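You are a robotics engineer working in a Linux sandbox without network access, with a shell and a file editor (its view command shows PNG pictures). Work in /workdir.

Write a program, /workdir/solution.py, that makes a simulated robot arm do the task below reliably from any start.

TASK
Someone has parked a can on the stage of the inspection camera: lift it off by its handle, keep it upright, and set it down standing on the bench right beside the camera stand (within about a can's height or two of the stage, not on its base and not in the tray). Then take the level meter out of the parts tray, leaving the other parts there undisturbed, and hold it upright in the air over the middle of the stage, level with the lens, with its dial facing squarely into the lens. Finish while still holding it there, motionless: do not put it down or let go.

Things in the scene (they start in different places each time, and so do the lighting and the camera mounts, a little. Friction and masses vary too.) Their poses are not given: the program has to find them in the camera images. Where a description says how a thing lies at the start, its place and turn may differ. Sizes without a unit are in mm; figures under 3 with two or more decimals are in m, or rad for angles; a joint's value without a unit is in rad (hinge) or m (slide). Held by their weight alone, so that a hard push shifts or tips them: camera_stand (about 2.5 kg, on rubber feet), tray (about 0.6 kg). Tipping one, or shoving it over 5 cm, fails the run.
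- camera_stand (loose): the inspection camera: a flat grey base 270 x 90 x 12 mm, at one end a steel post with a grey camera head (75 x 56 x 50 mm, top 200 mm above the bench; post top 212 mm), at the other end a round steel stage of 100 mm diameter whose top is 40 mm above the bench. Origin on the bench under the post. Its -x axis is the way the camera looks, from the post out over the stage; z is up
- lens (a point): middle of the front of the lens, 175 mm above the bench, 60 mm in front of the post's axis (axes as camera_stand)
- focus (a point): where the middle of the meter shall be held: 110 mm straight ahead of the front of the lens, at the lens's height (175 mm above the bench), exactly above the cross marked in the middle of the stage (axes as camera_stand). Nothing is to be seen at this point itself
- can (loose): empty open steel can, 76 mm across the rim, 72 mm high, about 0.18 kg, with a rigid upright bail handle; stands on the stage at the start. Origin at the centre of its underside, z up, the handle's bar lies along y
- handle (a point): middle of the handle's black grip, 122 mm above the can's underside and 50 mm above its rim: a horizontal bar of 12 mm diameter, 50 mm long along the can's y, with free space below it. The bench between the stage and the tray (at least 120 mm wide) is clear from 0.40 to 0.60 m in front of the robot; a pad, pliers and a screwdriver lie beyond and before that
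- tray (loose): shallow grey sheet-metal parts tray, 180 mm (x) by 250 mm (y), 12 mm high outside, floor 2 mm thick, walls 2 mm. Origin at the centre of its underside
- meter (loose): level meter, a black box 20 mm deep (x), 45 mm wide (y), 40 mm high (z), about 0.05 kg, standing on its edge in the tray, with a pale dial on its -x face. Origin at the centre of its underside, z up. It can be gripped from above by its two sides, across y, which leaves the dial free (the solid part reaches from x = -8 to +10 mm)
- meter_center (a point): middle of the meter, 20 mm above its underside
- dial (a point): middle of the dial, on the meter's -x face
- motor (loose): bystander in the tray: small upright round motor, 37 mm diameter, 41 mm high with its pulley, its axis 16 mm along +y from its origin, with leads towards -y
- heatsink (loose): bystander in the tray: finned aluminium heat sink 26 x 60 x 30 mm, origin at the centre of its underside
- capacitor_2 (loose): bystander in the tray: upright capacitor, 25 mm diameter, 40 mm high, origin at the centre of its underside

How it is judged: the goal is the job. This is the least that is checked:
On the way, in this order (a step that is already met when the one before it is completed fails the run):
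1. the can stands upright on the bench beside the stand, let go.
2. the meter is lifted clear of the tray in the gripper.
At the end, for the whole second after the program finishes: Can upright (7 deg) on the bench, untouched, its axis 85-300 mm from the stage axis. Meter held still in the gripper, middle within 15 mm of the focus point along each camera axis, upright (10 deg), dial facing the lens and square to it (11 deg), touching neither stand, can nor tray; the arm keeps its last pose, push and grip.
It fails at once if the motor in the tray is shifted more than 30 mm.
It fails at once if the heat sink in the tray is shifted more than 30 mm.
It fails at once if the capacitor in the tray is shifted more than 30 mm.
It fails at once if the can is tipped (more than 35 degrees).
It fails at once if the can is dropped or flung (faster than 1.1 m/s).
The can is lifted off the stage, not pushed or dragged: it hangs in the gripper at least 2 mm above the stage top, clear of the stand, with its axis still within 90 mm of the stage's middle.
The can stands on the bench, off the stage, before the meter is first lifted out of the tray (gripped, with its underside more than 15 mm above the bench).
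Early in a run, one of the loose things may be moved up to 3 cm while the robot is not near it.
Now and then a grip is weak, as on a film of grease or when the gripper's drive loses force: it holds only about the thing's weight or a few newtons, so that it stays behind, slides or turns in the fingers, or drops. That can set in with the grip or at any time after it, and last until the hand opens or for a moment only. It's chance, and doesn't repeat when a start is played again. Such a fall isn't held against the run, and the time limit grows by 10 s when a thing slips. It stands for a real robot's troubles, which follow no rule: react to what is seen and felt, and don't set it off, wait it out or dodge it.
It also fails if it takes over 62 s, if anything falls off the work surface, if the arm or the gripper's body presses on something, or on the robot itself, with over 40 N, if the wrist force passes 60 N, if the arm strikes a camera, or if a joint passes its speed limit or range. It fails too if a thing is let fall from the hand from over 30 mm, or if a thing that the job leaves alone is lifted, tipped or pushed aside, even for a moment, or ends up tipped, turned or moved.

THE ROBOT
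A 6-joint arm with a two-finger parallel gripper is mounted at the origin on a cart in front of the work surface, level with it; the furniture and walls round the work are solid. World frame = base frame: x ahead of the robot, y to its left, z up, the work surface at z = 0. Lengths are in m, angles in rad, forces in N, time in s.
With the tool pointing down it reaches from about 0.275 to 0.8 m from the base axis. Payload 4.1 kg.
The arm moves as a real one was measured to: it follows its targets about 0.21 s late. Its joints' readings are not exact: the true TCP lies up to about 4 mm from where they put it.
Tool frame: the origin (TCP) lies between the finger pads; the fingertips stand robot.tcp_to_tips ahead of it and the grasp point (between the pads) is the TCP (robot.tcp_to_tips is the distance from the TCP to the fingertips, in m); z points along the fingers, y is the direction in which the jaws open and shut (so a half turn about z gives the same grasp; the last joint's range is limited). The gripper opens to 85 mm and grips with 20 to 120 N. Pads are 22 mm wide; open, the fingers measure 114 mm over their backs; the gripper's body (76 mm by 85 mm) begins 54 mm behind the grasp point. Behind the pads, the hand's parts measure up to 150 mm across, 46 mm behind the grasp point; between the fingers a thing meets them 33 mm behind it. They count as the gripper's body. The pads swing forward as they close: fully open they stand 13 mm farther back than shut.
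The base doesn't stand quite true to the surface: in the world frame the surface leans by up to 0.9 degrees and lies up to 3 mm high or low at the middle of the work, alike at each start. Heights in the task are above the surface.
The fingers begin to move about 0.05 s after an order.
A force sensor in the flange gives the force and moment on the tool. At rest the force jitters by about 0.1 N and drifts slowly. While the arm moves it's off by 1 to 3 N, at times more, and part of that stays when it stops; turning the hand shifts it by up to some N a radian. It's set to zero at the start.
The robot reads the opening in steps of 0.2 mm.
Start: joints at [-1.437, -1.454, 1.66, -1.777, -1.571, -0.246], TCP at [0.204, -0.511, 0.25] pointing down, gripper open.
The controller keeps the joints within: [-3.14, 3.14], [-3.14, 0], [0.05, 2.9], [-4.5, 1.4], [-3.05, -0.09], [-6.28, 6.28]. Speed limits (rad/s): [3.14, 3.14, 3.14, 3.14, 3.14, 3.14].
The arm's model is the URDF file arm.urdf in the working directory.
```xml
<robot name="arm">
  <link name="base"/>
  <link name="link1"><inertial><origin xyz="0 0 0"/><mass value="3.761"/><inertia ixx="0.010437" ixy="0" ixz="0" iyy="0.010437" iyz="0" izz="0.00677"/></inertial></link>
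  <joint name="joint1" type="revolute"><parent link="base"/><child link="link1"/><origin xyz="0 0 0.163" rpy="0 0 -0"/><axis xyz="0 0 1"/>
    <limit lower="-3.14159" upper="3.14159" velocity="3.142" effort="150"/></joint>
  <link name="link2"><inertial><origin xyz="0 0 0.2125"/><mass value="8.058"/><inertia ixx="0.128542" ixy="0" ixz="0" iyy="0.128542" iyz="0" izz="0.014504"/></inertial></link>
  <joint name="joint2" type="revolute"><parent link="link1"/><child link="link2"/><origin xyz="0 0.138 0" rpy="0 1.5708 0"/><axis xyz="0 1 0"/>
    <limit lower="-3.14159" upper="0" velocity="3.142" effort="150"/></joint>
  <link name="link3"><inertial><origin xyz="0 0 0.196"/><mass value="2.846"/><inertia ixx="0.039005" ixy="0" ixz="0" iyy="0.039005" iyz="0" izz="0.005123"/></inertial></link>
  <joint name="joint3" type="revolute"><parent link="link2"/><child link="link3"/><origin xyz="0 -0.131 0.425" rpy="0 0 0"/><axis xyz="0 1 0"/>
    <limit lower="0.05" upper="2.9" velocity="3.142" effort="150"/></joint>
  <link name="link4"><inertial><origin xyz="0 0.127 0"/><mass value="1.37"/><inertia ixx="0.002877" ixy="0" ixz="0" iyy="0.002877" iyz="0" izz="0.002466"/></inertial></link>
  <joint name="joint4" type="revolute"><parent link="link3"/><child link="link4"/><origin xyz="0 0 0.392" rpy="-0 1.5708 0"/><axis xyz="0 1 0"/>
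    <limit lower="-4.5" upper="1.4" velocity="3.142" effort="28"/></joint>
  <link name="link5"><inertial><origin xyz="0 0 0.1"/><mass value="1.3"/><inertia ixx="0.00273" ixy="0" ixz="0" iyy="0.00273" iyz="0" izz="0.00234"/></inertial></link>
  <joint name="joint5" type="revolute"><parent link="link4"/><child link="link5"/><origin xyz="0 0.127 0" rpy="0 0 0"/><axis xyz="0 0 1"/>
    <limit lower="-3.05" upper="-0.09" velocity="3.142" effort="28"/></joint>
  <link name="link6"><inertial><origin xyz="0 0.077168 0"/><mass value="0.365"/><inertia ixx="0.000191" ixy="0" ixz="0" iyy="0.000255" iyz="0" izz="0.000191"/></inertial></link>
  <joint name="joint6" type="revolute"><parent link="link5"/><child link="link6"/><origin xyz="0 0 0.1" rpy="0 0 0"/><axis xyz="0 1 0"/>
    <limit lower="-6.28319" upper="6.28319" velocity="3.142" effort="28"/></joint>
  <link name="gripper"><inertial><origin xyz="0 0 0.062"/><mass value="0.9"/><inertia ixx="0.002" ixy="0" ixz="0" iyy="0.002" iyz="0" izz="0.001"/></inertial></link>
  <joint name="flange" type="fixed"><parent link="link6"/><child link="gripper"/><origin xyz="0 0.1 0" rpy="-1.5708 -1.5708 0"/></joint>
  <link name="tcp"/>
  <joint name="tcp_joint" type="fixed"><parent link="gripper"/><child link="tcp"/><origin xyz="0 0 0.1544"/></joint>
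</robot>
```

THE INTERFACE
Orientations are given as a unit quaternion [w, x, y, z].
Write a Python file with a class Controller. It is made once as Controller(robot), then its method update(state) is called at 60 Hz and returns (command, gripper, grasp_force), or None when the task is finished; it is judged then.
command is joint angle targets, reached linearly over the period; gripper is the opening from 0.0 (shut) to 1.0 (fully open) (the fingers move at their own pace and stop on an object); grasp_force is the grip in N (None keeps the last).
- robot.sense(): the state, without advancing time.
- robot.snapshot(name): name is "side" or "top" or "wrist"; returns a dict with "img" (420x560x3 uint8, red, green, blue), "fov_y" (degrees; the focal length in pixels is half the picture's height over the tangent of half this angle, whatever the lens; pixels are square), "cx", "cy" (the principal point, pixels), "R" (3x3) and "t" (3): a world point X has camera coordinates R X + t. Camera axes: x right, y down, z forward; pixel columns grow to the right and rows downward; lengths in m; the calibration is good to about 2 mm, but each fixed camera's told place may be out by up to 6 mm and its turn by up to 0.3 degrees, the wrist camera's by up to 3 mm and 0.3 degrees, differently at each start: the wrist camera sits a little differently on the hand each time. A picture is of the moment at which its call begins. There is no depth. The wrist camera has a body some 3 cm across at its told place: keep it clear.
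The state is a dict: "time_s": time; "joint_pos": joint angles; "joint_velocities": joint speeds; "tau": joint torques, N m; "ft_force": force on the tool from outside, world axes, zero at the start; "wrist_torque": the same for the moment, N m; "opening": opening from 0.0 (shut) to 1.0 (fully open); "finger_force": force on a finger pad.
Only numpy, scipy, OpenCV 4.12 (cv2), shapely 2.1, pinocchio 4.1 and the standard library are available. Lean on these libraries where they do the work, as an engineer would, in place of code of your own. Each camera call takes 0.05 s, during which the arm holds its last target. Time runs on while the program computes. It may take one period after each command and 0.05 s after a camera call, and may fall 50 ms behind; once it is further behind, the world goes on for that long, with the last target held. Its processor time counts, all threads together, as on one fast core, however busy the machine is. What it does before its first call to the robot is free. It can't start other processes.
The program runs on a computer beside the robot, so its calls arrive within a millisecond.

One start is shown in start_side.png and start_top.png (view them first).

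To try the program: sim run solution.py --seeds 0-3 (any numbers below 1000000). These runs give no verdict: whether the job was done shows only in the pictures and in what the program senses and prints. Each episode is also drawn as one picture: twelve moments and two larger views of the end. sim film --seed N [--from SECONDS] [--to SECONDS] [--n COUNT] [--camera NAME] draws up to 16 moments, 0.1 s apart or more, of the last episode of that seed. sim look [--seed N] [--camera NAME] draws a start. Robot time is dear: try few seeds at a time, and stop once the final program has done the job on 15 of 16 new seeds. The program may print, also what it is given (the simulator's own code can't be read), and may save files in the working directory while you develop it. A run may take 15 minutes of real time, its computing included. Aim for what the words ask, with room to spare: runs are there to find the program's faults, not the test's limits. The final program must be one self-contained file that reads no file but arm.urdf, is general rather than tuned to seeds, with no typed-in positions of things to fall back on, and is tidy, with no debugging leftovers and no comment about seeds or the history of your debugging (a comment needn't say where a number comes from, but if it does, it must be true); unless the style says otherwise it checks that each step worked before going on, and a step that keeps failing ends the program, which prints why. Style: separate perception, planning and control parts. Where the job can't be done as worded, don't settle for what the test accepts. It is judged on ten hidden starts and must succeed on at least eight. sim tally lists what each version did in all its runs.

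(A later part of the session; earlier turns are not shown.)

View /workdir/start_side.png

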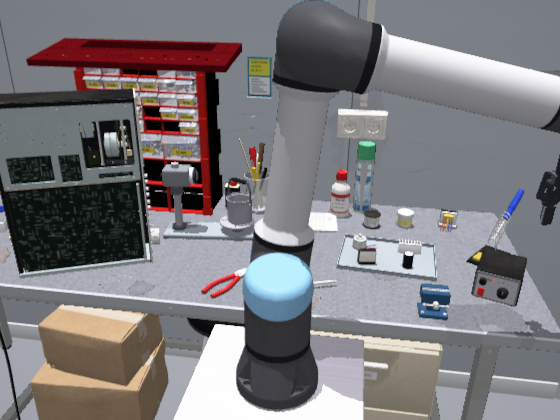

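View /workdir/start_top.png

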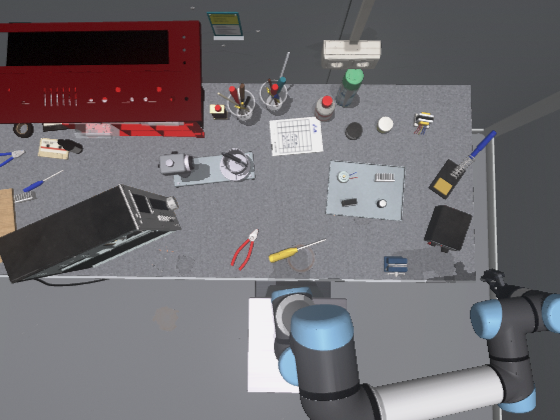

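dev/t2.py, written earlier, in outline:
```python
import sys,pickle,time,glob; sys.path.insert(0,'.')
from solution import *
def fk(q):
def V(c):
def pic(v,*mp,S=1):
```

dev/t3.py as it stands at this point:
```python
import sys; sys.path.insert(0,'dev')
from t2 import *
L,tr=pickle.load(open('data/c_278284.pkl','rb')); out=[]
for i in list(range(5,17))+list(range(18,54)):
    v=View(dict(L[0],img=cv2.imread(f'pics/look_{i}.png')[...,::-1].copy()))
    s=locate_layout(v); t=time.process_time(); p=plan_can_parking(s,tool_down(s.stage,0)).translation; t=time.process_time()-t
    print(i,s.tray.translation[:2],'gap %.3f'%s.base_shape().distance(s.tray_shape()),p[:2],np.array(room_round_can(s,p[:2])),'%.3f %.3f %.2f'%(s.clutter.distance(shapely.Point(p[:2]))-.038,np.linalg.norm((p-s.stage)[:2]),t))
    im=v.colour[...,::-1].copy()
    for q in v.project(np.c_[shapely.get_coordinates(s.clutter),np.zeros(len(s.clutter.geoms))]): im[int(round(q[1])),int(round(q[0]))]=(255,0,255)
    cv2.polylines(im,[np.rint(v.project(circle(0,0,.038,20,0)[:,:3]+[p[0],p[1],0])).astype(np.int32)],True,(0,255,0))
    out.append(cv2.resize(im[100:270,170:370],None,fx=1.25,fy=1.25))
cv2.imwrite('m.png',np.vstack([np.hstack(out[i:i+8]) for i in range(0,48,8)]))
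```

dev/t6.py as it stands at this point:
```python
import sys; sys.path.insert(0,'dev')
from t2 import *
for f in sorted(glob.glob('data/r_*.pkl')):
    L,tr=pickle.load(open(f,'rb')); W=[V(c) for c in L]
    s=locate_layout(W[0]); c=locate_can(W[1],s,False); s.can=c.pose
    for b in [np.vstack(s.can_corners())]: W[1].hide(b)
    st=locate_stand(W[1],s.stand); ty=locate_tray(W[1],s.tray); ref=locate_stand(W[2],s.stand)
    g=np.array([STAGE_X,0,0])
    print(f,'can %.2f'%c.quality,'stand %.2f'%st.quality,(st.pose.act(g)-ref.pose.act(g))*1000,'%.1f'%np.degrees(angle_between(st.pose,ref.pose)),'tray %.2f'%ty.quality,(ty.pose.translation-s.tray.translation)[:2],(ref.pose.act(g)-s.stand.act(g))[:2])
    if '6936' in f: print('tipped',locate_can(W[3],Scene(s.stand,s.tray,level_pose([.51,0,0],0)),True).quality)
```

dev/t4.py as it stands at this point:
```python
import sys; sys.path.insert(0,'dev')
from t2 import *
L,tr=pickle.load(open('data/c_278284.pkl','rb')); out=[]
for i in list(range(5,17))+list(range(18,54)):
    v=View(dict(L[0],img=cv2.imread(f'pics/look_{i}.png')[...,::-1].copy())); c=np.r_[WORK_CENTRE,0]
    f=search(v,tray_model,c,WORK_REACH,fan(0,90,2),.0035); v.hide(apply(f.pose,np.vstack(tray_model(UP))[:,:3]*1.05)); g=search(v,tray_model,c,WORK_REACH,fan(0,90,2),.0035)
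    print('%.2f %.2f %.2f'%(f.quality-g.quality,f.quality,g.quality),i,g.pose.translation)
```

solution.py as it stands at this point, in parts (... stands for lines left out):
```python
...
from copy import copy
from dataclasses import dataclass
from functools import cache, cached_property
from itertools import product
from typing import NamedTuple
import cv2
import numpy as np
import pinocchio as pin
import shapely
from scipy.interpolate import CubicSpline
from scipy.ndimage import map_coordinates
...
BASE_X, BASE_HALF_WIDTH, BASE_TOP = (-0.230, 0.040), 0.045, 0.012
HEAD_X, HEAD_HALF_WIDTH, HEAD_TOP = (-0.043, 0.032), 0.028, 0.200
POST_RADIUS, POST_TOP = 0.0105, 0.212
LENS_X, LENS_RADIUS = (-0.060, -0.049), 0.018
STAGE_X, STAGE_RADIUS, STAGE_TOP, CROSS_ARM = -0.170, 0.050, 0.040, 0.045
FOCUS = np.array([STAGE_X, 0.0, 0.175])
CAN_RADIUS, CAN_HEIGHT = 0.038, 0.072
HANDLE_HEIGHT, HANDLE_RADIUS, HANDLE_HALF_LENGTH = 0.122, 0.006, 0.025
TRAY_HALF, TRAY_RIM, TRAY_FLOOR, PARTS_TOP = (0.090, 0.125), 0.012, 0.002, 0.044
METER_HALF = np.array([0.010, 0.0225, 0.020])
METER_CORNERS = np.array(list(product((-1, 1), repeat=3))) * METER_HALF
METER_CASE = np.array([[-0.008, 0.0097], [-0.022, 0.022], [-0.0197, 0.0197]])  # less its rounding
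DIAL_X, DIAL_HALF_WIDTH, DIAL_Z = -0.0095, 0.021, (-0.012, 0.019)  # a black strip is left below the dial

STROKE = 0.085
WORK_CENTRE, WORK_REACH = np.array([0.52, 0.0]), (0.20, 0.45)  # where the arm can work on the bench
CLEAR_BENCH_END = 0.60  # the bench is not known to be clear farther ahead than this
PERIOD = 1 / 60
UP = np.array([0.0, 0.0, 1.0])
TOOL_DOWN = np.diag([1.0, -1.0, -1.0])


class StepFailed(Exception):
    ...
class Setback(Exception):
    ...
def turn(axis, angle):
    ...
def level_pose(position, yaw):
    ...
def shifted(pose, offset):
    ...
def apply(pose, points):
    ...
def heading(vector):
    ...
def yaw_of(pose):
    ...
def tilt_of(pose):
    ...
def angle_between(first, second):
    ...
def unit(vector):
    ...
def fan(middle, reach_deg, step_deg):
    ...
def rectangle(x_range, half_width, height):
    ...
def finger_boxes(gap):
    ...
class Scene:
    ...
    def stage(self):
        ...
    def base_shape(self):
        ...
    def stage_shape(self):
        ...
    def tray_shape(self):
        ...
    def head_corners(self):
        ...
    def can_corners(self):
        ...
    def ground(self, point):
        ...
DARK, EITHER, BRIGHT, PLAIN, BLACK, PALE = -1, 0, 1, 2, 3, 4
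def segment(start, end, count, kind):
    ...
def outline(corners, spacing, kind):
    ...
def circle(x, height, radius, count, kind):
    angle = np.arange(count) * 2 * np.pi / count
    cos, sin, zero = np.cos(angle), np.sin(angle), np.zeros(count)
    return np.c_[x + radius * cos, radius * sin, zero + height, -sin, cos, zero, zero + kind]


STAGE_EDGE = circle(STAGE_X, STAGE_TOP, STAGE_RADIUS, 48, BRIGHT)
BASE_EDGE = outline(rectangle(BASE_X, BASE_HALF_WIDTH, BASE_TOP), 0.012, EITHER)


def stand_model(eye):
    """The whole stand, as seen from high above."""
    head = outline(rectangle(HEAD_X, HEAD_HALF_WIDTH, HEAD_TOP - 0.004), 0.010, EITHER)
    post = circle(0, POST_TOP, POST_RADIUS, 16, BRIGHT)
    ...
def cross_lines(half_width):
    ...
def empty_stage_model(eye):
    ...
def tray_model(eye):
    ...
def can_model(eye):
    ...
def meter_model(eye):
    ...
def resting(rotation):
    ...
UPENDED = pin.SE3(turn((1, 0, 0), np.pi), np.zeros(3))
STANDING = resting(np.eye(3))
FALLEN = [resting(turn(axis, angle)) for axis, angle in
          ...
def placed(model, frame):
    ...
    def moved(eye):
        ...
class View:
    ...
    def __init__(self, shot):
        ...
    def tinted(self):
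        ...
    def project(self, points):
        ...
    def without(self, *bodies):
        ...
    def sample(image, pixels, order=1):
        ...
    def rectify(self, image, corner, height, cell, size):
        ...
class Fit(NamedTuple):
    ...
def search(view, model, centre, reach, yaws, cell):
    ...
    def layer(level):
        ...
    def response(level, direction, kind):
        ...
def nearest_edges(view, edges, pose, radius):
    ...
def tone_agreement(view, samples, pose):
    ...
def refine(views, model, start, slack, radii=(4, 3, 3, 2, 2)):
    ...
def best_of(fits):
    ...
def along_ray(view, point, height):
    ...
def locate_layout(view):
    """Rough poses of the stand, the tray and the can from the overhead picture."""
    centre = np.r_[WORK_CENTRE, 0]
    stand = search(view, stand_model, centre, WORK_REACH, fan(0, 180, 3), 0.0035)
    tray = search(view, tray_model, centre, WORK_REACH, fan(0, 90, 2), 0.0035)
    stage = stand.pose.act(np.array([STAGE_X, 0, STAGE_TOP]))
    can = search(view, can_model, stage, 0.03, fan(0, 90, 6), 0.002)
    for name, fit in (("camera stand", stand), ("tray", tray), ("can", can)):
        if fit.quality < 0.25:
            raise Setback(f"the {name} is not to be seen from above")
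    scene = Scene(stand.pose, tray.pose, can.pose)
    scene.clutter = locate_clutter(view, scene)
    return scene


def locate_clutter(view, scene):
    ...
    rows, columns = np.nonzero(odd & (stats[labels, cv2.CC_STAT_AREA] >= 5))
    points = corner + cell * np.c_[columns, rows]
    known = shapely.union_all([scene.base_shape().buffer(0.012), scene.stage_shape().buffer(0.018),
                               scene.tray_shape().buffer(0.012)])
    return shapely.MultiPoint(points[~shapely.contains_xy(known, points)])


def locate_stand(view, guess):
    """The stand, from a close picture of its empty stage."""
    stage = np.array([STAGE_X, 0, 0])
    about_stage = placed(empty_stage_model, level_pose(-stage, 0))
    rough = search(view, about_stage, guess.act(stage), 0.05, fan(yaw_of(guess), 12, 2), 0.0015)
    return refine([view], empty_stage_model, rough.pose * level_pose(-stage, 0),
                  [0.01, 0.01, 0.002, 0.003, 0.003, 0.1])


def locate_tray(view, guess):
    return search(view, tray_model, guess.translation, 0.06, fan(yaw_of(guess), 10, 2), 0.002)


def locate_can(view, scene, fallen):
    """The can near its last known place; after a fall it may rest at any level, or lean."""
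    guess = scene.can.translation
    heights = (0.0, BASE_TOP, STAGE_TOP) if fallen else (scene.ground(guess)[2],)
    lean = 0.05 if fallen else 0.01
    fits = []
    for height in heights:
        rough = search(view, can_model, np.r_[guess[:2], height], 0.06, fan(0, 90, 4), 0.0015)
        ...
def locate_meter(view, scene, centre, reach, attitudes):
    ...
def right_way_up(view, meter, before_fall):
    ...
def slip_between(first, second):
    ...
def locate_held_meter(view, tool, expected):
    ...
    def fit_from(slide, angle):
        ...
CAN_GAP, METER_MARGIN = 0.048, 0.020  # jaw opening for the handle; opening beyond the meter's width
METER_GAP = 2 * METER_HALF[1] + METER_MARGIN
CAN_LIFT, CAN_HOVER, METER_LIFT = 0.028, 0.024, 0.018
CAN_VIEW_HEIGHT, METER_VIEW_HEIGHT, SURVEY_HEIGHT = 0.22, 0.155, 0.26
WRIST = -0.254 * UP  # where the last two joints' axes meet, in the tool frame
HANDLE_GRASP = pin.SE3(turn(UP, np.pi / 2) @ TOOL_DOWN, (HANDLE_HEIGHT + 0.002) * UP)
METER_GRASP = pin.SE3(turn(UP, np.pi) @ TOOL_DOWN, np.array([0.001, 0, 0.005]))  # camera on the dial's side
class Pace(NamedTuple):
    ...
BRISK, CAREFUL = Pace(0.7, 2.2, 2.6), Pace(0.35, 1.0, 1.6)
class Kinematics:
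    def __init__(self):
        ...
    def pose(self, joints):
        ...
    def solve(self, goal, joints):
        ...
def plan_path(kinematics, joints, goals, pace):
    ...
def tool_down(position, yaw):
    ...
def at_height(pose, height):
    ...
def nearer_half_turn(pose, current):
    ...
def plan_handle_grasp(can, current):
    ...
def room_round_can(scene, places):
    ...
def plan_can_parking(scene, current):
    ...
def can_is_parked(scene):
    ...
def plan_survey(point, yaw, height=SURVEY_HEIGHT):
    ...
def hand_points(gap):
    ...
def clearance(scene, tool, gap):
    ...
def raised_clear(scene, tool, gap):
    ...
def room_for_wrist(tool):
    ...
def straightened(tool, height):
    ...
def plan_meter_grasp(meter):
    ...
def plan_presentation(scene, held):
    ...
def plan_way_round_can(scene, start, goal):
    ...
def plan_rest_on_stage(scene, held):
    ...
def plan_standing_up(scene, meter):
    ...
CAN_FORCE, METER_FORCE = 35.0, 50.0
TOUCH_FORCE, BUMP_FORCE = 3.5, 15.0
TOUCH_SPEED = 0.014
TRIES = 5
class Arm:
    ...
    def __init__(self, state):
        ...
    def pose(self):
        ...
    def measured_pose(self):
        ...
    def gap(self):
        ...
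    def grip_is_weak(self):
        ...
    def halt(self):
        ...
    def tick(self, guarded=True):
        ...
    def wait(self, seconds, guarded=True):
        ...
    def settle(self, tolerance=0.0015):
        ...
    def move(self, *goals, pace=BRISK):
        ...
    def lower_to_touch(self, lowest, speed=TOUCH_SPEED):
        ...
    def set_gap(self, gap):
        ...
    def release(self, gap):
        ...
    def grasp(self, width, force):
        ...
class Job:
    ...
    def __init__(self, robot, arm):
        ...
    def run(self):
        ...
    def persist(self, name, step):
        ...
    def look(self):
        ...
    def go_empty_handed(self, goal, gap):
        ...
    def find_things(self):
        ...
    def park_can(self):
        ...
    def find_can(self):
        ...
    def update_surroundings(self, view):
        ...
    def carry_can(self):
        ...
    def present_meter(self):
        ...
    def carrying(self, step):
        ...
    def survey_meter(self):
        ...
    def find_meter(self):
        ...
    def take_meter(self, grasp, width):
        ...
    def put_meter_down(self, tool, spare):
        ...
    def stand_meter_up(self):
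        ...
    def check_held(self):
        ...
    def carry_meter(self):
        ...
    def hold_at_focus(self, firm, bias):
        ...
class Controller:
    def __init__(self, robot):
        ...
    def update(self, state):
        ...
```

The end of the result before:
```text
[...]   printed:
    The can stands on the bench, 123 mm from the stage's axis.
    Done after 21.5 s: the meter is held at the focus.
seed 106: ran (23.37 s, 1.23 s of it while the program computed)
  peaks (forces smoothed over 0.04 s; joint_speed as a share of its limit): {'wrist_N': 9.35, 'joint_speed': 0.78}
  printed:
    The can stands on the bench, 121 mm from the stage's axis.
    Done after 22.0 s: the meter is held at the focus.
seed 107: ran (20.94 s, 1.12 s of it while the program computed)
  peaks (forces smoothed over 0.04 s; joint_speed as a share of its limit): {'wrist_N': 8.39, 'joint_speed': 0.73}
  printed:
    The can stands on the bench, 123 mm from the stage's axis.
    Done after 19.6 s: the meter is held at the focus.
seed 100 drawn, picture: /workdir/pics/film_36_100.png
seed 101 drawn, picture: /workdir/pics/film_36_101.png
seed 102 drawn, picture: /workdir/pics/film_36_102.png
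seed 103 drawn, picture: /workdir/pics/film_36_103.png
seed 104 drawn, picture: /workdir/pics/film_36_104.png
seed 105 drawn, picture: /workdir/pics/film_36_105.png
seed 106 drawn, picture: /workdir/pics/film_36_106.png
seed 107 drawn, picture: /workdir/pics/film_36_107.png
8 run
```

```bash
cd /workdir; cat > dev/ends.py <<'E'
import sys,glob,cv2,numpy as np
o=[]
for s in range(int(sys.argv[1]),int(sys.argv[2])+1):
    im=cv2.imread(sorted(glob.glob(f'pics/film_*_{s}.png'))[-1])
    o.append(np.hstack([cv2.resize(im[675:,:600],(480,360)),cv2.resize(im[790:1000,800:1080],(480,360),interpolation=cv2.INTER_CUBIC)]))
cv2.imwrite('m.png',np.vstack([np.hstack(o[i:i+2]) for i in range(0,len(o),2)]))
E
python3 dev/ends.py 100 107
```

View /workdir/m.png

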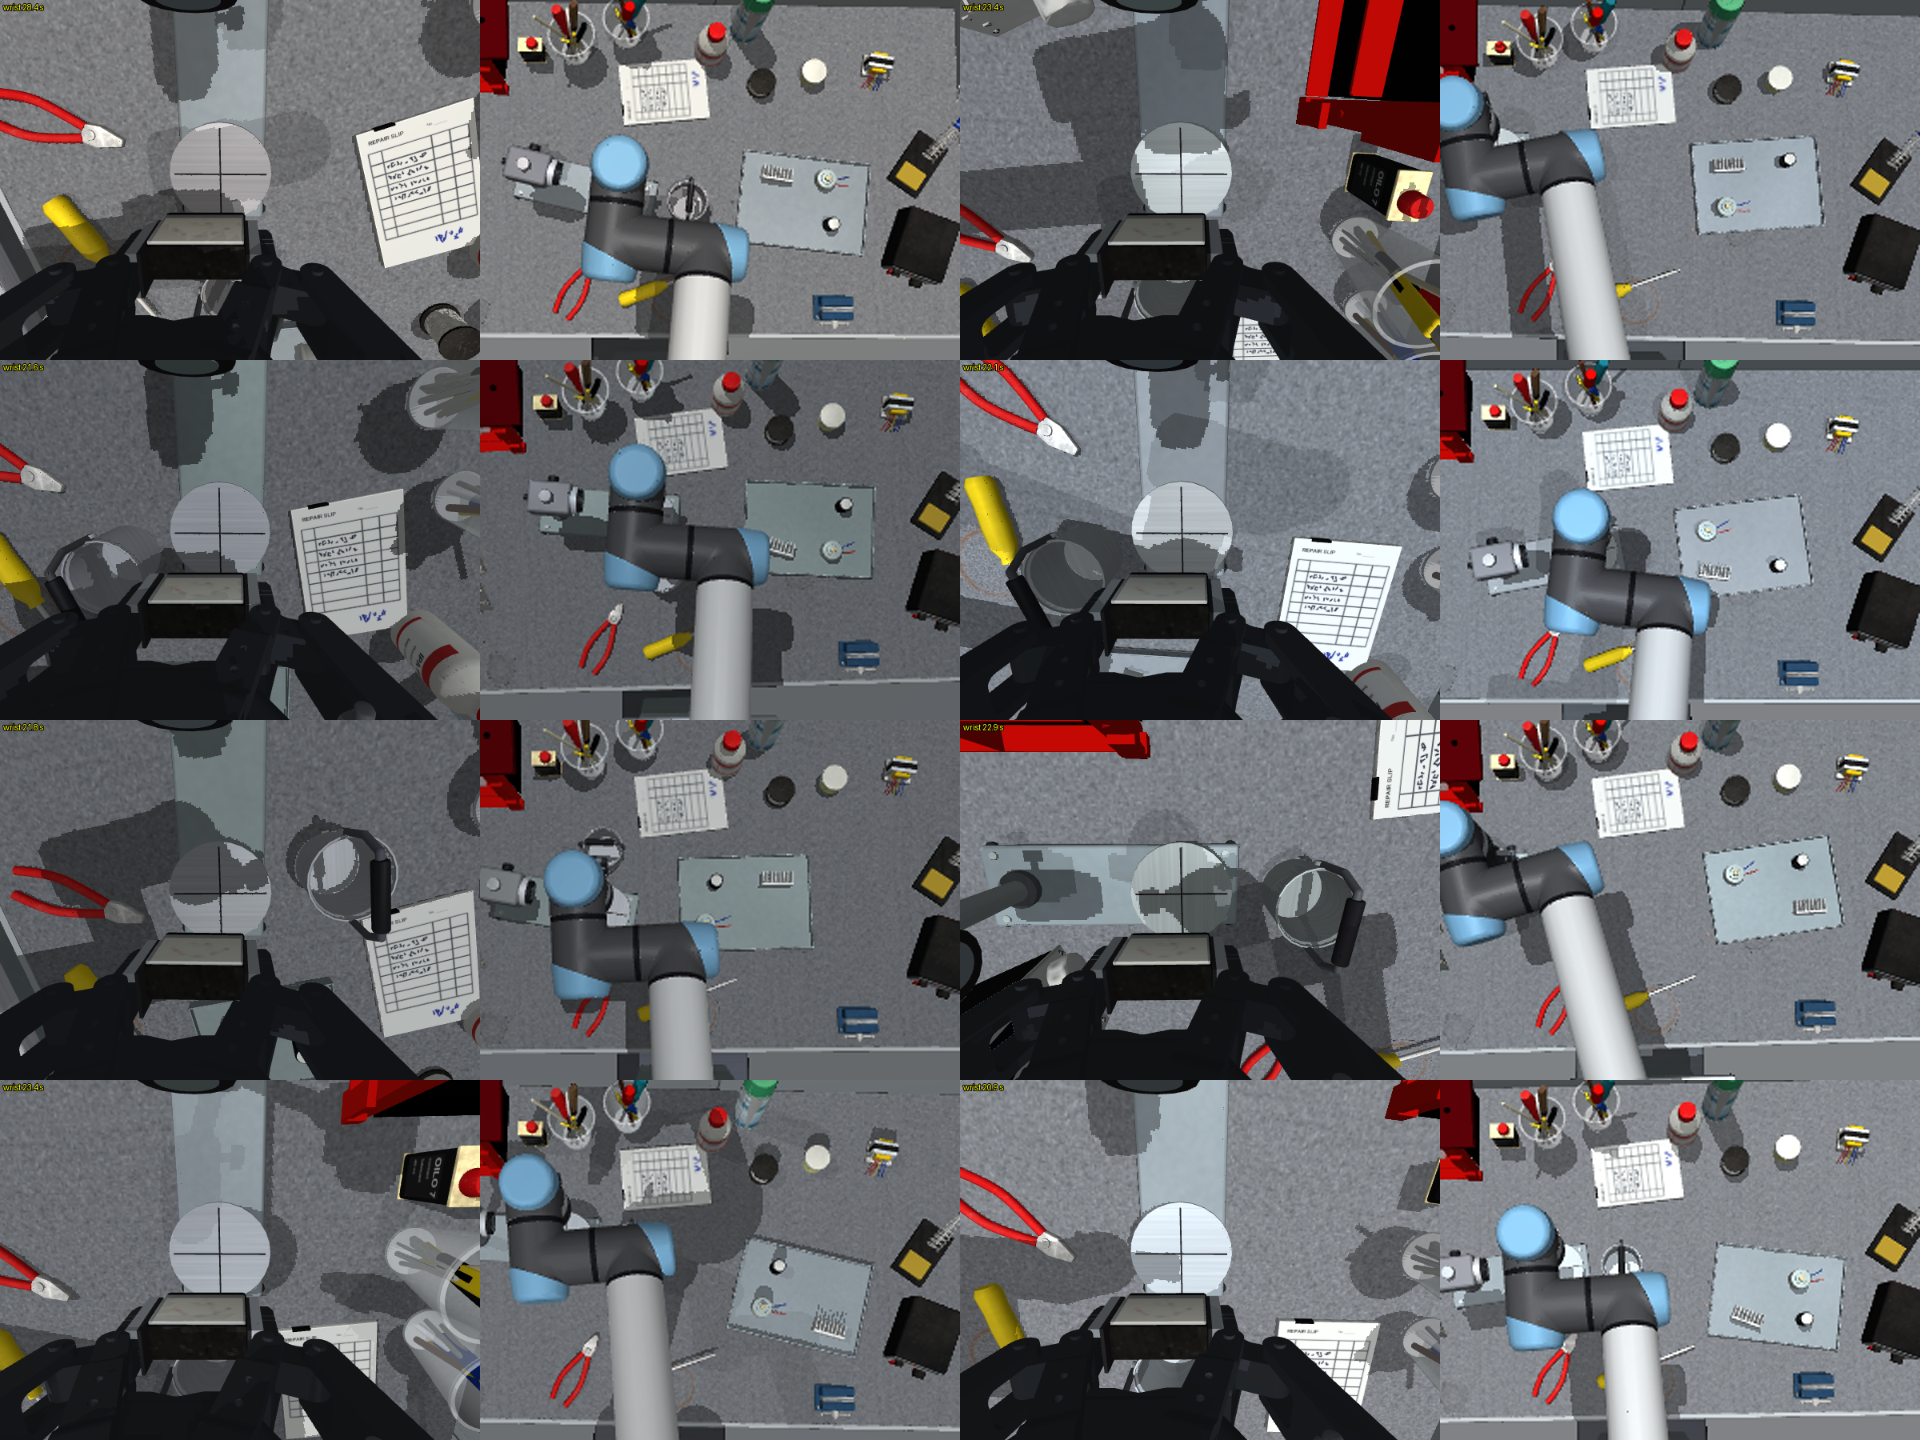

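```bash
cd /workdir; cat > dev/snap.py <<'E'
import pickle
class Controller:
    def __init__(s,r):
        c=r.snapshot('top'); pickle.dump(c,open('data/top105.pkl','wb'))
    def update(s,st): return None
E
sim run dev/snap.py --seeds 105 >/dev/null; python3 - <<'E'
import sys; sys.path.insert(0,'dev')
from t2 import *
v=View(pickle.load(open('data/top105.pkl','rb'))); c=np.r_[WORK_CENTRE,0]
a=show('all',search(v,stand_model,c,WORK_REACH,fan(0,180,3),.0035))
b=show('near90',search(v,stand_model,c,(.2,.55),fan(np.pi/2,30,3),.0035))
cv2.imwrite('m.png',np.hstack([pic(v,(stand_model,p),S=3)[150:900,200:1100] for p in (a,b)]))
E
```

View /workdir/m.png

```text
all [0.723  0.2625 0.    ] [ 0.  0. -6.] 0.35
near90 [0.555  0.4655 0.    ] [ 0. -0. 90.] 0.49
```

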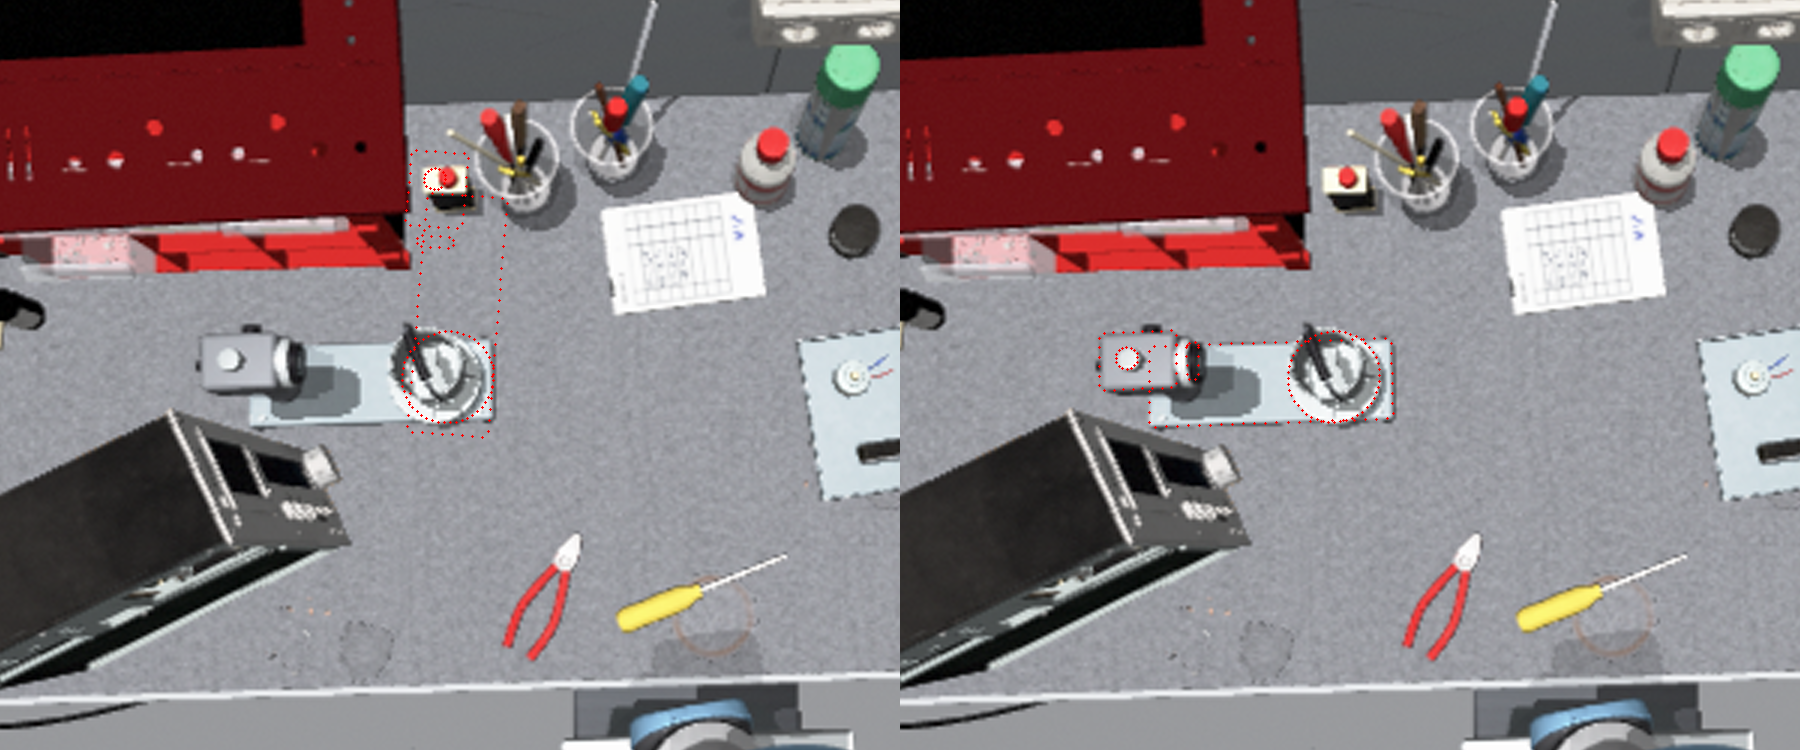

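```bash
cd /workdir; python3 - <<'E'
s=open('solution.py').read()
def rep(a,b):
    global s
    assert s.count(a)==1,(s.count(a),a); s=s.replace(a,b)
def between(a,b,new):
    global s
    i=s.index(a); j=s.index(b,i); s=s[:i]+new+s[j:]
rep('''    stand = search(view, stand_model, centre, WORK_REACH, fan(0, 180, 3), 0.0035)
''','''    stand = search(view, placed(stand_model, STAND_AT_STAGE), centre, WORK_REACH, fan(0, 180, 3), 0.0035)
''')
rep('''    stage = stand.pose.act(np.array([STAGE_X, 0, STAGE_TOP]))
    can = search(view, can_model, stage, 0.03,''','''    can = search(view, can_model, stand.pose.translation + STAGE_TOP * UP, 0.03,''')
rep("Scene(stand.pose, tray.pose","Scene(stand.pose * STAND_AT_STAGE, tray.pose")
rep("BASE_EDGE = outline","STAND_AT_STAGE = level_pose((-STAGE_X, 0, 0), 0)  # the stand, seen from the bench under its stage\nBASE_EDGE = outline")
between("def locate_stand","def locate_tray",'''def locate_stand(view, guess):
    """The stand, from a close picture of its stage."""
    model = placed(empty_stage_model, STAND_AT_STAGE)
    slack = [0.01, 0.01, 0.002, 0.003, 0.003, 0.1]
    rough = search(view, model, (guess * STAND_AT_STAGE.inverse()).translation, 0.05,
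                   fan(yaw_of(guess), 12, 2), 0.0015)
    fit = refine([view], model, rough.pose, slack)
    # The cross looks the same after a quarter turn, so the base must bear out the direction.
    rival = best_of(refine([view], model, fit.pose * level_pose((0, 0, 0), quarters * np.pi / 2), slack, radii=(2,))
                    for quarters in (1, 2, 3))
    print("RIVAL %.2f %.2f"%(fit.quality,fit.quality-rival.quality))
    fit = rival if rival.quality > fit.quality + 0.08 else fit
    return Fit(fit.pose * STAND_AT_STAGE, fit.quality)


''')
rep("(0.20, 0.45)  # where","(0.20, 0.48)  # where")
open('solution.py','w').write(s)
E
python3 - <<'E'
import sys; sys.path.insert(0,'/workdir/dev')
from t2 import *
for f in sorted(glob.glob('data/r_*.pkl')):
    L,tr=pickle.load(open(f,'rb')); W=[V(c) for c in L]
    s=locate_layout(W[0]); s.can=locate_can(W[1],s,False).pose; print(f)
    s.stand=locate_stand(W[1].without(np.vstack(s.can_corners())),s.stand).pose
    s.can=W[2].tool*HANDLE_GRASP.inverse(); locate_stand(W[2].without(np.vstack(s.can_corners())),s.stand)
    if .5<L[-1]['st']['opening']<.54 and W[-1].tool.translation[2]>.17: locate_stand(W[-1].without(apply(W[-1].tool*METER_GRASP.inverse(),METER_CORNERS)),s.stand)
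s=locate_layout(View(pickle.load(open('data/top105.pkl','rb')))); print(s.stage,yaw_of(s.stand))
L,_=pickle.load(open('data/c_278284.pkl','rb')); A,B=View(L[0]),View(L[1])
for n,p,q in (('rack top corner',(201,124),(804-560,68)),('rack foot',(203,143),(781-560,220)),('pc top',(118,190),(700-560,97))):
    X=cv2.triangulatePoints(A.matrix,B.matrix,np.array(p,float),np.array(q,float)); X=(X[:3]/X[3]).ravel(); print(n,X,A.project(X),B.project(X))
E
```

```text
data/r_2115.pkl
RIVAL 0.72 0.21
RIVAL 0.76 0.05
RIVAL 0.80 0.02
data/r_2935.pkl
RIVAL 0.72 0.23
RIVAL 0.90 0.10
RIVAL 0.89 0.06
data/r_3609.pkl
RIVAL 0.83 0.27
RIVAL 0.91 0.14
RIVAL 0.84 0.04
data/r_3850.pkl
RIVAL 0.67 0.19
RIVAL 0.84 0.05
RIVAL 0.86 0.06
data/r_3950.pkl
RIVAL 0.86 0.25
RIVAL 0.86 0.04
data/r_4932.pkl
RIVAL 0.62 0.10
RIVAL 0.82 0.02
RIVAL 0.77 0.01
data/r_5100.pkl
RIVAL 0.70 0.26
RIVAL 0.87 0.06
RIVAL 0.79 0.01
data/r_5910.pkl
RIVAL 0.77 0.26
RIVAL 0.89 0.10
RIVAL 0.88 0.06
data/r_6280.pkl
RIVAL 0.64 0.28
RIVAL 0.85 0.09
RIVAL 0.83 0.04
data/r_6338.pkl
RIVAL 0.70 0.21
RIVAL 0.89 0.10
RIVAL 0.87 0.06
data/r_6341.pkl
RIVAL 0.80 0.32
RIVAL 0.76 0.05
RIVAL 0.80 0.05
data/r_6883.pkl
RIVAL 0.72 0.26
RIVAL 0.87 0.10
data/r_6936.pkl
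RIVAL 0.64 0.16
RIVAL 0.71 0.17
RIVAL 0.86 0.06
data/r_7365.pkl
RIVAL 0.58 0.15
RIVAL 0.64 0.20
data/r_7510.pkl
RIVAL 0.74 0.22
RIVAL 0.83 0.04
RIVAL 0.82 0.05
[0.555 0.294 0.04 ] 1.5707963267948966
rack top corner [0.6074 0.2088 0.4942] [208.8162 122.3212] [239.002   67.4709]
rack foot [0.6746 0.302  0.0202] [205.1222 142.5174] [219.2991 219.8439]
pc top [0.4627 0.4246 0.4352] [117.5515 190.158 ] [140.3242  97.0677]
```

```bash
cd /workdir; sed -i '/print("RIVAL/d' solution.py; python3 - <<'E'
import sys; sys.path.insert(0,'/workdir/dev')
from t2 import *
L,_=pickle.load(open('data/c_278284.pkl','rb'))
a=cv2.resize(L[0]['img'][10:170,60:260,::-1],None,fx=5,fy=5,interpolation=cv2.INTER_NEAREST); b=cv2.resize(L[1]['img'][30:230,60:260,::-1],None,fx=4,fy=4,interpolation=cv2.INTER_NEAREST)
cv2.imwrite('m.png',np.hstack([a,b]))
E
```

View /workdir/m.png

View /workdir/pics/film_36_105.png

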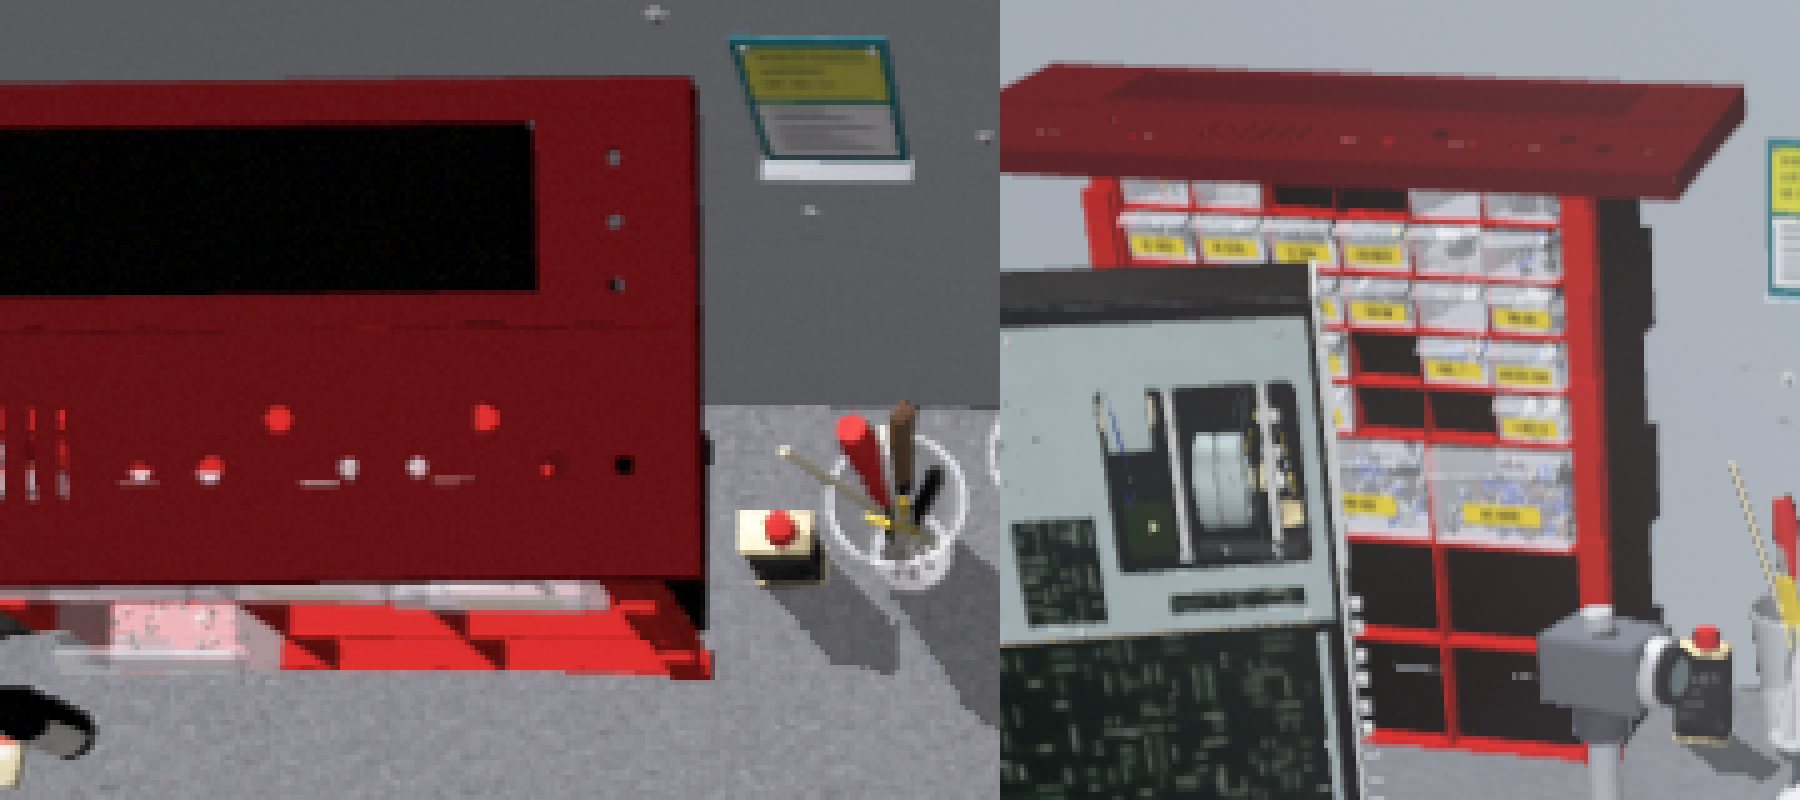

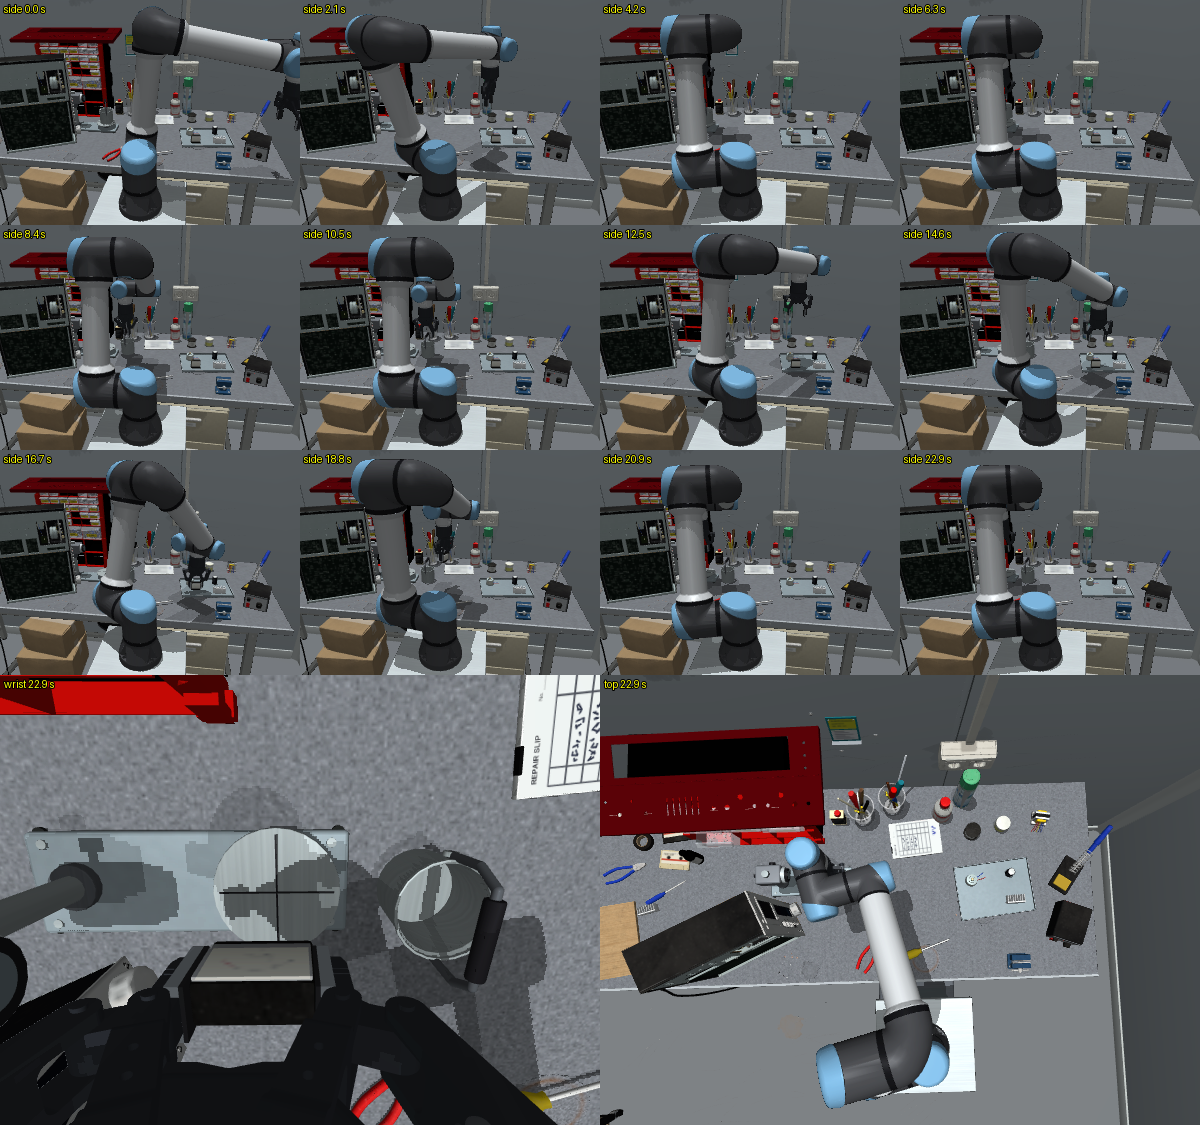

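```bash
cd /workdir; python3 - <<'E'
import sys; sys.path.insert(0,'/workdir/dev')
from t2 import *
L,_=pickle.load(open('data/c_278284.pkl','rb')); A,B=View(L[0]),View(L[1])
for n,p,q in (('slab front right top',(60+699/5-.5,10+577/5-.5),(60+677/4-.5,30+175/4-.5)),('slab back right',(60+692/5-.5,10+77/5-.5),(60+745/4-.5,30+88/4-.5)),('foot',(60+712/5-.5,10+678/5-.5),(60+620/4,30+765/4))):
    X=cv2.triangulatePoints(A.matrix,B.matrix,np.array(p,float),np.array(q,float)); X=(X[:3]/X[3]).ravel(); print(n,X,A.project(X)-p,B.project(X)-q)
E
python3 dev/t3.py >/dev/null; python3 - <<'E'
import sys; sys.path.insert(0,'/workdir/dev')
from t2 import *
L,tr=pickle.load(open('data/c_278284.pkl','rb')); r=[]
for i in list(range(5,17))+list(range(18,54)):
    s=locate_layout(View(dict(L[0],img=cv2.imread(f'pics/look_{i}.png')[...,::-1].copy()))); r.append([*s.stage[:2],np.degrees(yaw_of(s.stand))])
r=np.array(r); print(r.min(0),r.max(0)); print(r[r[:,1]>.17].round(3))
E
```

```text
slab front right top [0.6052 0.2347 0.4789] [-0.9669  0.2242] [0.6247 0.0526]
slab back right [0.822  0.2391 0.513 ] [-1.4591  0.3052] [0.8177 0.049 ]
foot [0.6662 0.3132 0.0181] [-0.136   0.0317] [0.1093 0.0097]
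[ 0.4255  0.049  78.    ] [  0.5935   0.266  108.    ]
[[  0.586   0.207 105.   ]
 [  0.583   0.228  96.   ]
 [  0.496   0.203  78.   ]
 [  0.566   0.241  96.   ]
 [  0.566   0.214  96.   ]
 [  0.544   0.266  87.   ]
 [  0.524   0.231  84.   ]
 [  0.548   0.189  96.   ]
 [  0.517   0.172  93.   ]
 [  0.566   0.172 105.   ]
 [  0.593   0.192 102.   ]]
```

```bash
cd /workdir; mkdir -p scan; for s in $(seq 200 349); do f=$(sim look --seed $s --camera top | awk '{print $2}'); cp $f scan/$s.png; done; python3 - <<'E'
import sys; sys.path.insert(0,'/workdir/dev')
from t2 import *
L,tr=pickle.load(open('data/c_278284.pkl','rb')); ref=L[0]['img']; orb=cv2.SIFT_create(); rows=[]
mask=np.zeros(ref.shape[:2],np.uint8); mask[120:290,260:470]=255; mask[120:290,0:260]=255
k0,d0=orb.detectAndCompute(ref,mask)
for i in range(200,350):
    im=cv2.imread(f'scan/{i}.png')[...,::-1].copy(); k,dd=orb.detectAndCompute(im,None)
    mm=[a for a,b in cv2.BFMatcher().knnMatch(d0,dd,2) if a.distance<.75*b.distance]
    A,_=cv2.estimateAffinePartial2D(np.float32([k[a.trainIdx].pt for a in mm]),np.float32([k0[a.queryIdx].pt for a in mm]),ransacReprojThreshold=1.5)
    v=View(dict(L[0],img=im))
    try: s=locate_layout(v); p=plan_can_parking(s,tool_down(s.stage,0)).translation
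    except Exception as e: print(i,e); continue
    u=A@np.r_[v.project(s.stage),1]; X=np.linalg.solve(np.c_[v.matrix[:,:2],v.matrix[:,2]*.04+v.matrix[:,3]],np.r_[u,1]); X=X[:2]/X[2]
    rows.append([i,*X,np.degrees(yaw_of(s.stand)),*s.tray.translation[:2],np.degrees(yaw_of(s.tray)),min(*room_round_can(s,p[:2]),s.clutter.distance(shapely.Point(p[:2]))-.038),np.hypot(max(0,.605-X[0]),max(0,.235-X[1]))])
r=np.array(rows); print(r.min(0),r.max(0),sep='\n'); print(r[np.argsort(r[:,-1])[:8]]); print(r[np.argsort(r[:,-2])[:4]])
E
```

```text
[200.       0.4282   0.0375  75.       0.3835  -0.2765 -84.       0.0161
   0.0473]
[349.       0.5744   0.2941 108.       0.5795  -0.0735  16.       0.0284
   0.2394]
[[287.       0.5744   0.1989  96.       0.478   -0.1365   2.       0.028
    0.0473]
 [238.       0.5553   0.2464  93.       0.5305  -0.238   -6.       0.0254
    0.0497]
 [207.       0.5543   0.2734  93.       0.4605  -0.0735   4.       0.0252
    0.0507]
 [329.       0.564    0.1994 105.       0.464   -0.1575   2.       0.0252
    0.0543]
 [216.       0.5533   0.2067  93.       0.555   -0.273   -2.       0.0248
    0.0589]
 [256.       0.5392   0.2867  93.       0.506   -0.2135   8.       0.0254
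    0.0658]
 [311.       0.5568   0.1878  96.       0.52    -0.1365  12.       0.0267
    0.0674]
 [222.       0.5558   0.181  102.       0.4745  -0.189  -10.       0.0263
    0.073 ]]
[[253.       0.5124   0.1155  99.       0.527   -0.105   -8.       0.0161
    0.1511]
 [260.       0.4556   0.0664  78.       0.5095  -0.161    4.       0.0161
    0.2252]
 [223.       0.4635   0.0702  87.       0.5165  -0.2135  14.       0.0164
    0.2172]
 [306.       0.4634   0.0525 102.       0.52    -0.1715  10.       0.0178
    0.231 ]]
```

```bash
cd /workdir; cat > dev/t10.py <<'E'
import sys; sys.path.insert(0,'/workdir/dev')
from t2 import *
from multiprocessing import Pool
L,tr=pickle.load(open('data/c_278284.pkl','rb'))
def one(f):
    v=View(dict(L[0],img=cv2.imread(f)[...,::-1].copy())); c=np.r_[WORK_CENTRE,0]
    s=locate_layout(v)
    a=search(v,tray_model,np.array([.5,-.18,0]),(.1,.13),fan(0,20,2),.0035)
    g=search(v.without(apply(a.pose,np.vstack(tray_model(UP))[:,:3]*1.05)),tray_model,c,WORK_REACH,fan(0,90,2),.0035)
    m=placed(stand_model,STAND_AT_STAGE); b=search(v,m,s.stage*[1,1,0],.01,fan(yaw_of(s.stand),3,3),.0035)
    h=search(v.without(apply(s.stand,np.vstack(stand_model(UP))[:,:3]*1.05)),m,c,WORK_REACH,fan(0,180,3),.0035)
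    return f,a.quality,g.quality,np.linalg.norm(a.pose.translation-s.tray.translation),b.quality,h.quality,pic(v,(tray_model,s.tray),S=2)[160:600,240:960]
R=Pool(4).map(one,sorted(glob.glob('scan/*.png'))+[f'pics/look_{i}.png' for i in list(range(5,17))+list(range(18,54))])
R.sort(key=lambda r:r[1]-r[2]-r[3])
for r in R[:8]: print(r[0],np.round(r[1:4],2))
cv2.imwrite('m.png',np.vstack([np.hstack([r[-1] for r in R[i:i+2]]) for i in (0,2)]))
print('wrong',[r[0] for r in R if r[3]>.012])
R.sort(key=lambda r:r[4]-r[5])
for r in R[:4]: print('stand',r[0],np.round(r[4:6],2))
E
python3 dev/t10.py
```

View /workdir/m.png

```text
scan/333.png [0.32 0.29 0.04]
scan/307.png [0.35 0.31 0.01]
scan/217.png [0.36 0.29 0.  ]
scan/331.png [0.37 0.28 0.01]
scan/317.png [0.35 0.26 0.  ]
scan/349.png [0.41 0.3  0.  ]
scan/279.png [0.44 0.32 0.01]
scan/221.png [0.44 0.32 0.  ]
wrong ['scan/333.png', 'scan/343.png', 'scan/218.png']
stand scan/277.png [0.4  0.35]
stand pics/look_43.png [0.44 0.36]
stand scan/321.png [0.45 0.35]
stand scan/281.png [0.46 0.35]
```

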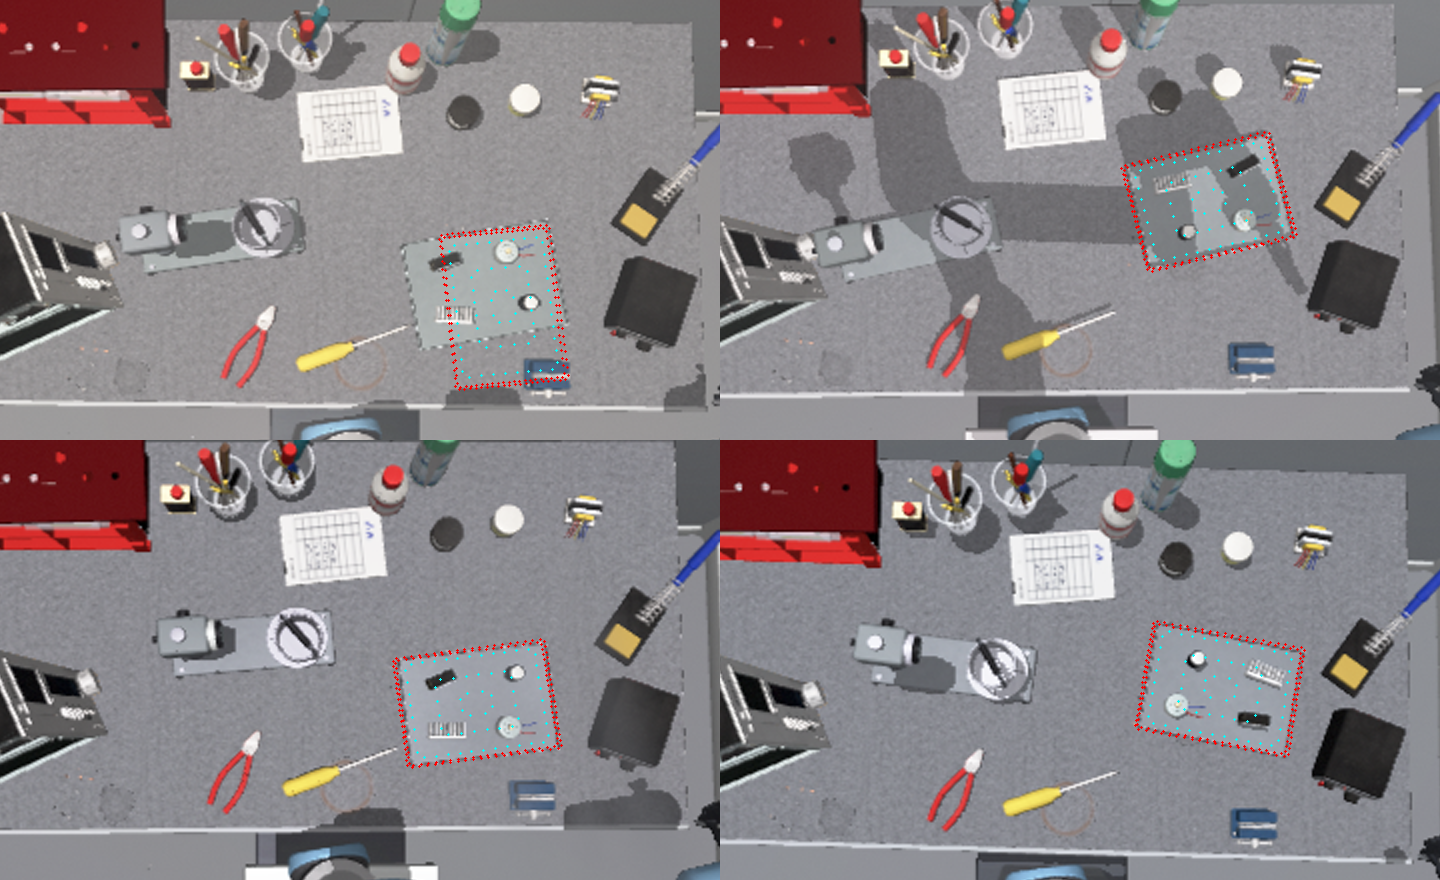

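```bash
cd /workdir; for c in 0.0045 0.0055; do echo $c; sed -i -E "s/(tray_model, centre, WORK_REACH, fan\(0, 90, 2\), )0\.[0-9]+/\1$c/" solution.py; sed -E "s/(fan\(0,(20|90),2\)),\.0035/\1,$c/g" dev/t10.py > dev/t11.py; python3 dev/t11.py | head -9; done
```

```text
0.0045
scan/333.png [0.34 0.31 0.05]
scan/307.png [0.37 0.32 0.  ]
scan/217.png [0.38 0.3  0.  ]
scan/226.png [0.37 0.29 0.  ]
pics/look_13.png [0.39 0.3  0.  ]
scan/281.png [0.42 0.33 0.  ]
scan/220.png [0.42 0.32 0.  ]
scan/317.png [0.37 0.27 0.  ]
wrong ['scan/333.png', 'scan/218.png']
0.0055
scan/333.png [0.39 0.31 0.05]
scan/226.png [0.36 0.29 0.  ]
scan/307.png [0.4  0.33 0.  ]
scan/220.png [0.4  0.32 0.01]
pics/look_13.png [0.38 0.29 0.  ]
scan/217.png [0.39 0.3  0.  ]
scan/297.png [0.37 0.27 0.  ]
scan/300.png [0.39 0.3  0.  ]
wrong ['scan/333.png', 'scan/218.png']
```

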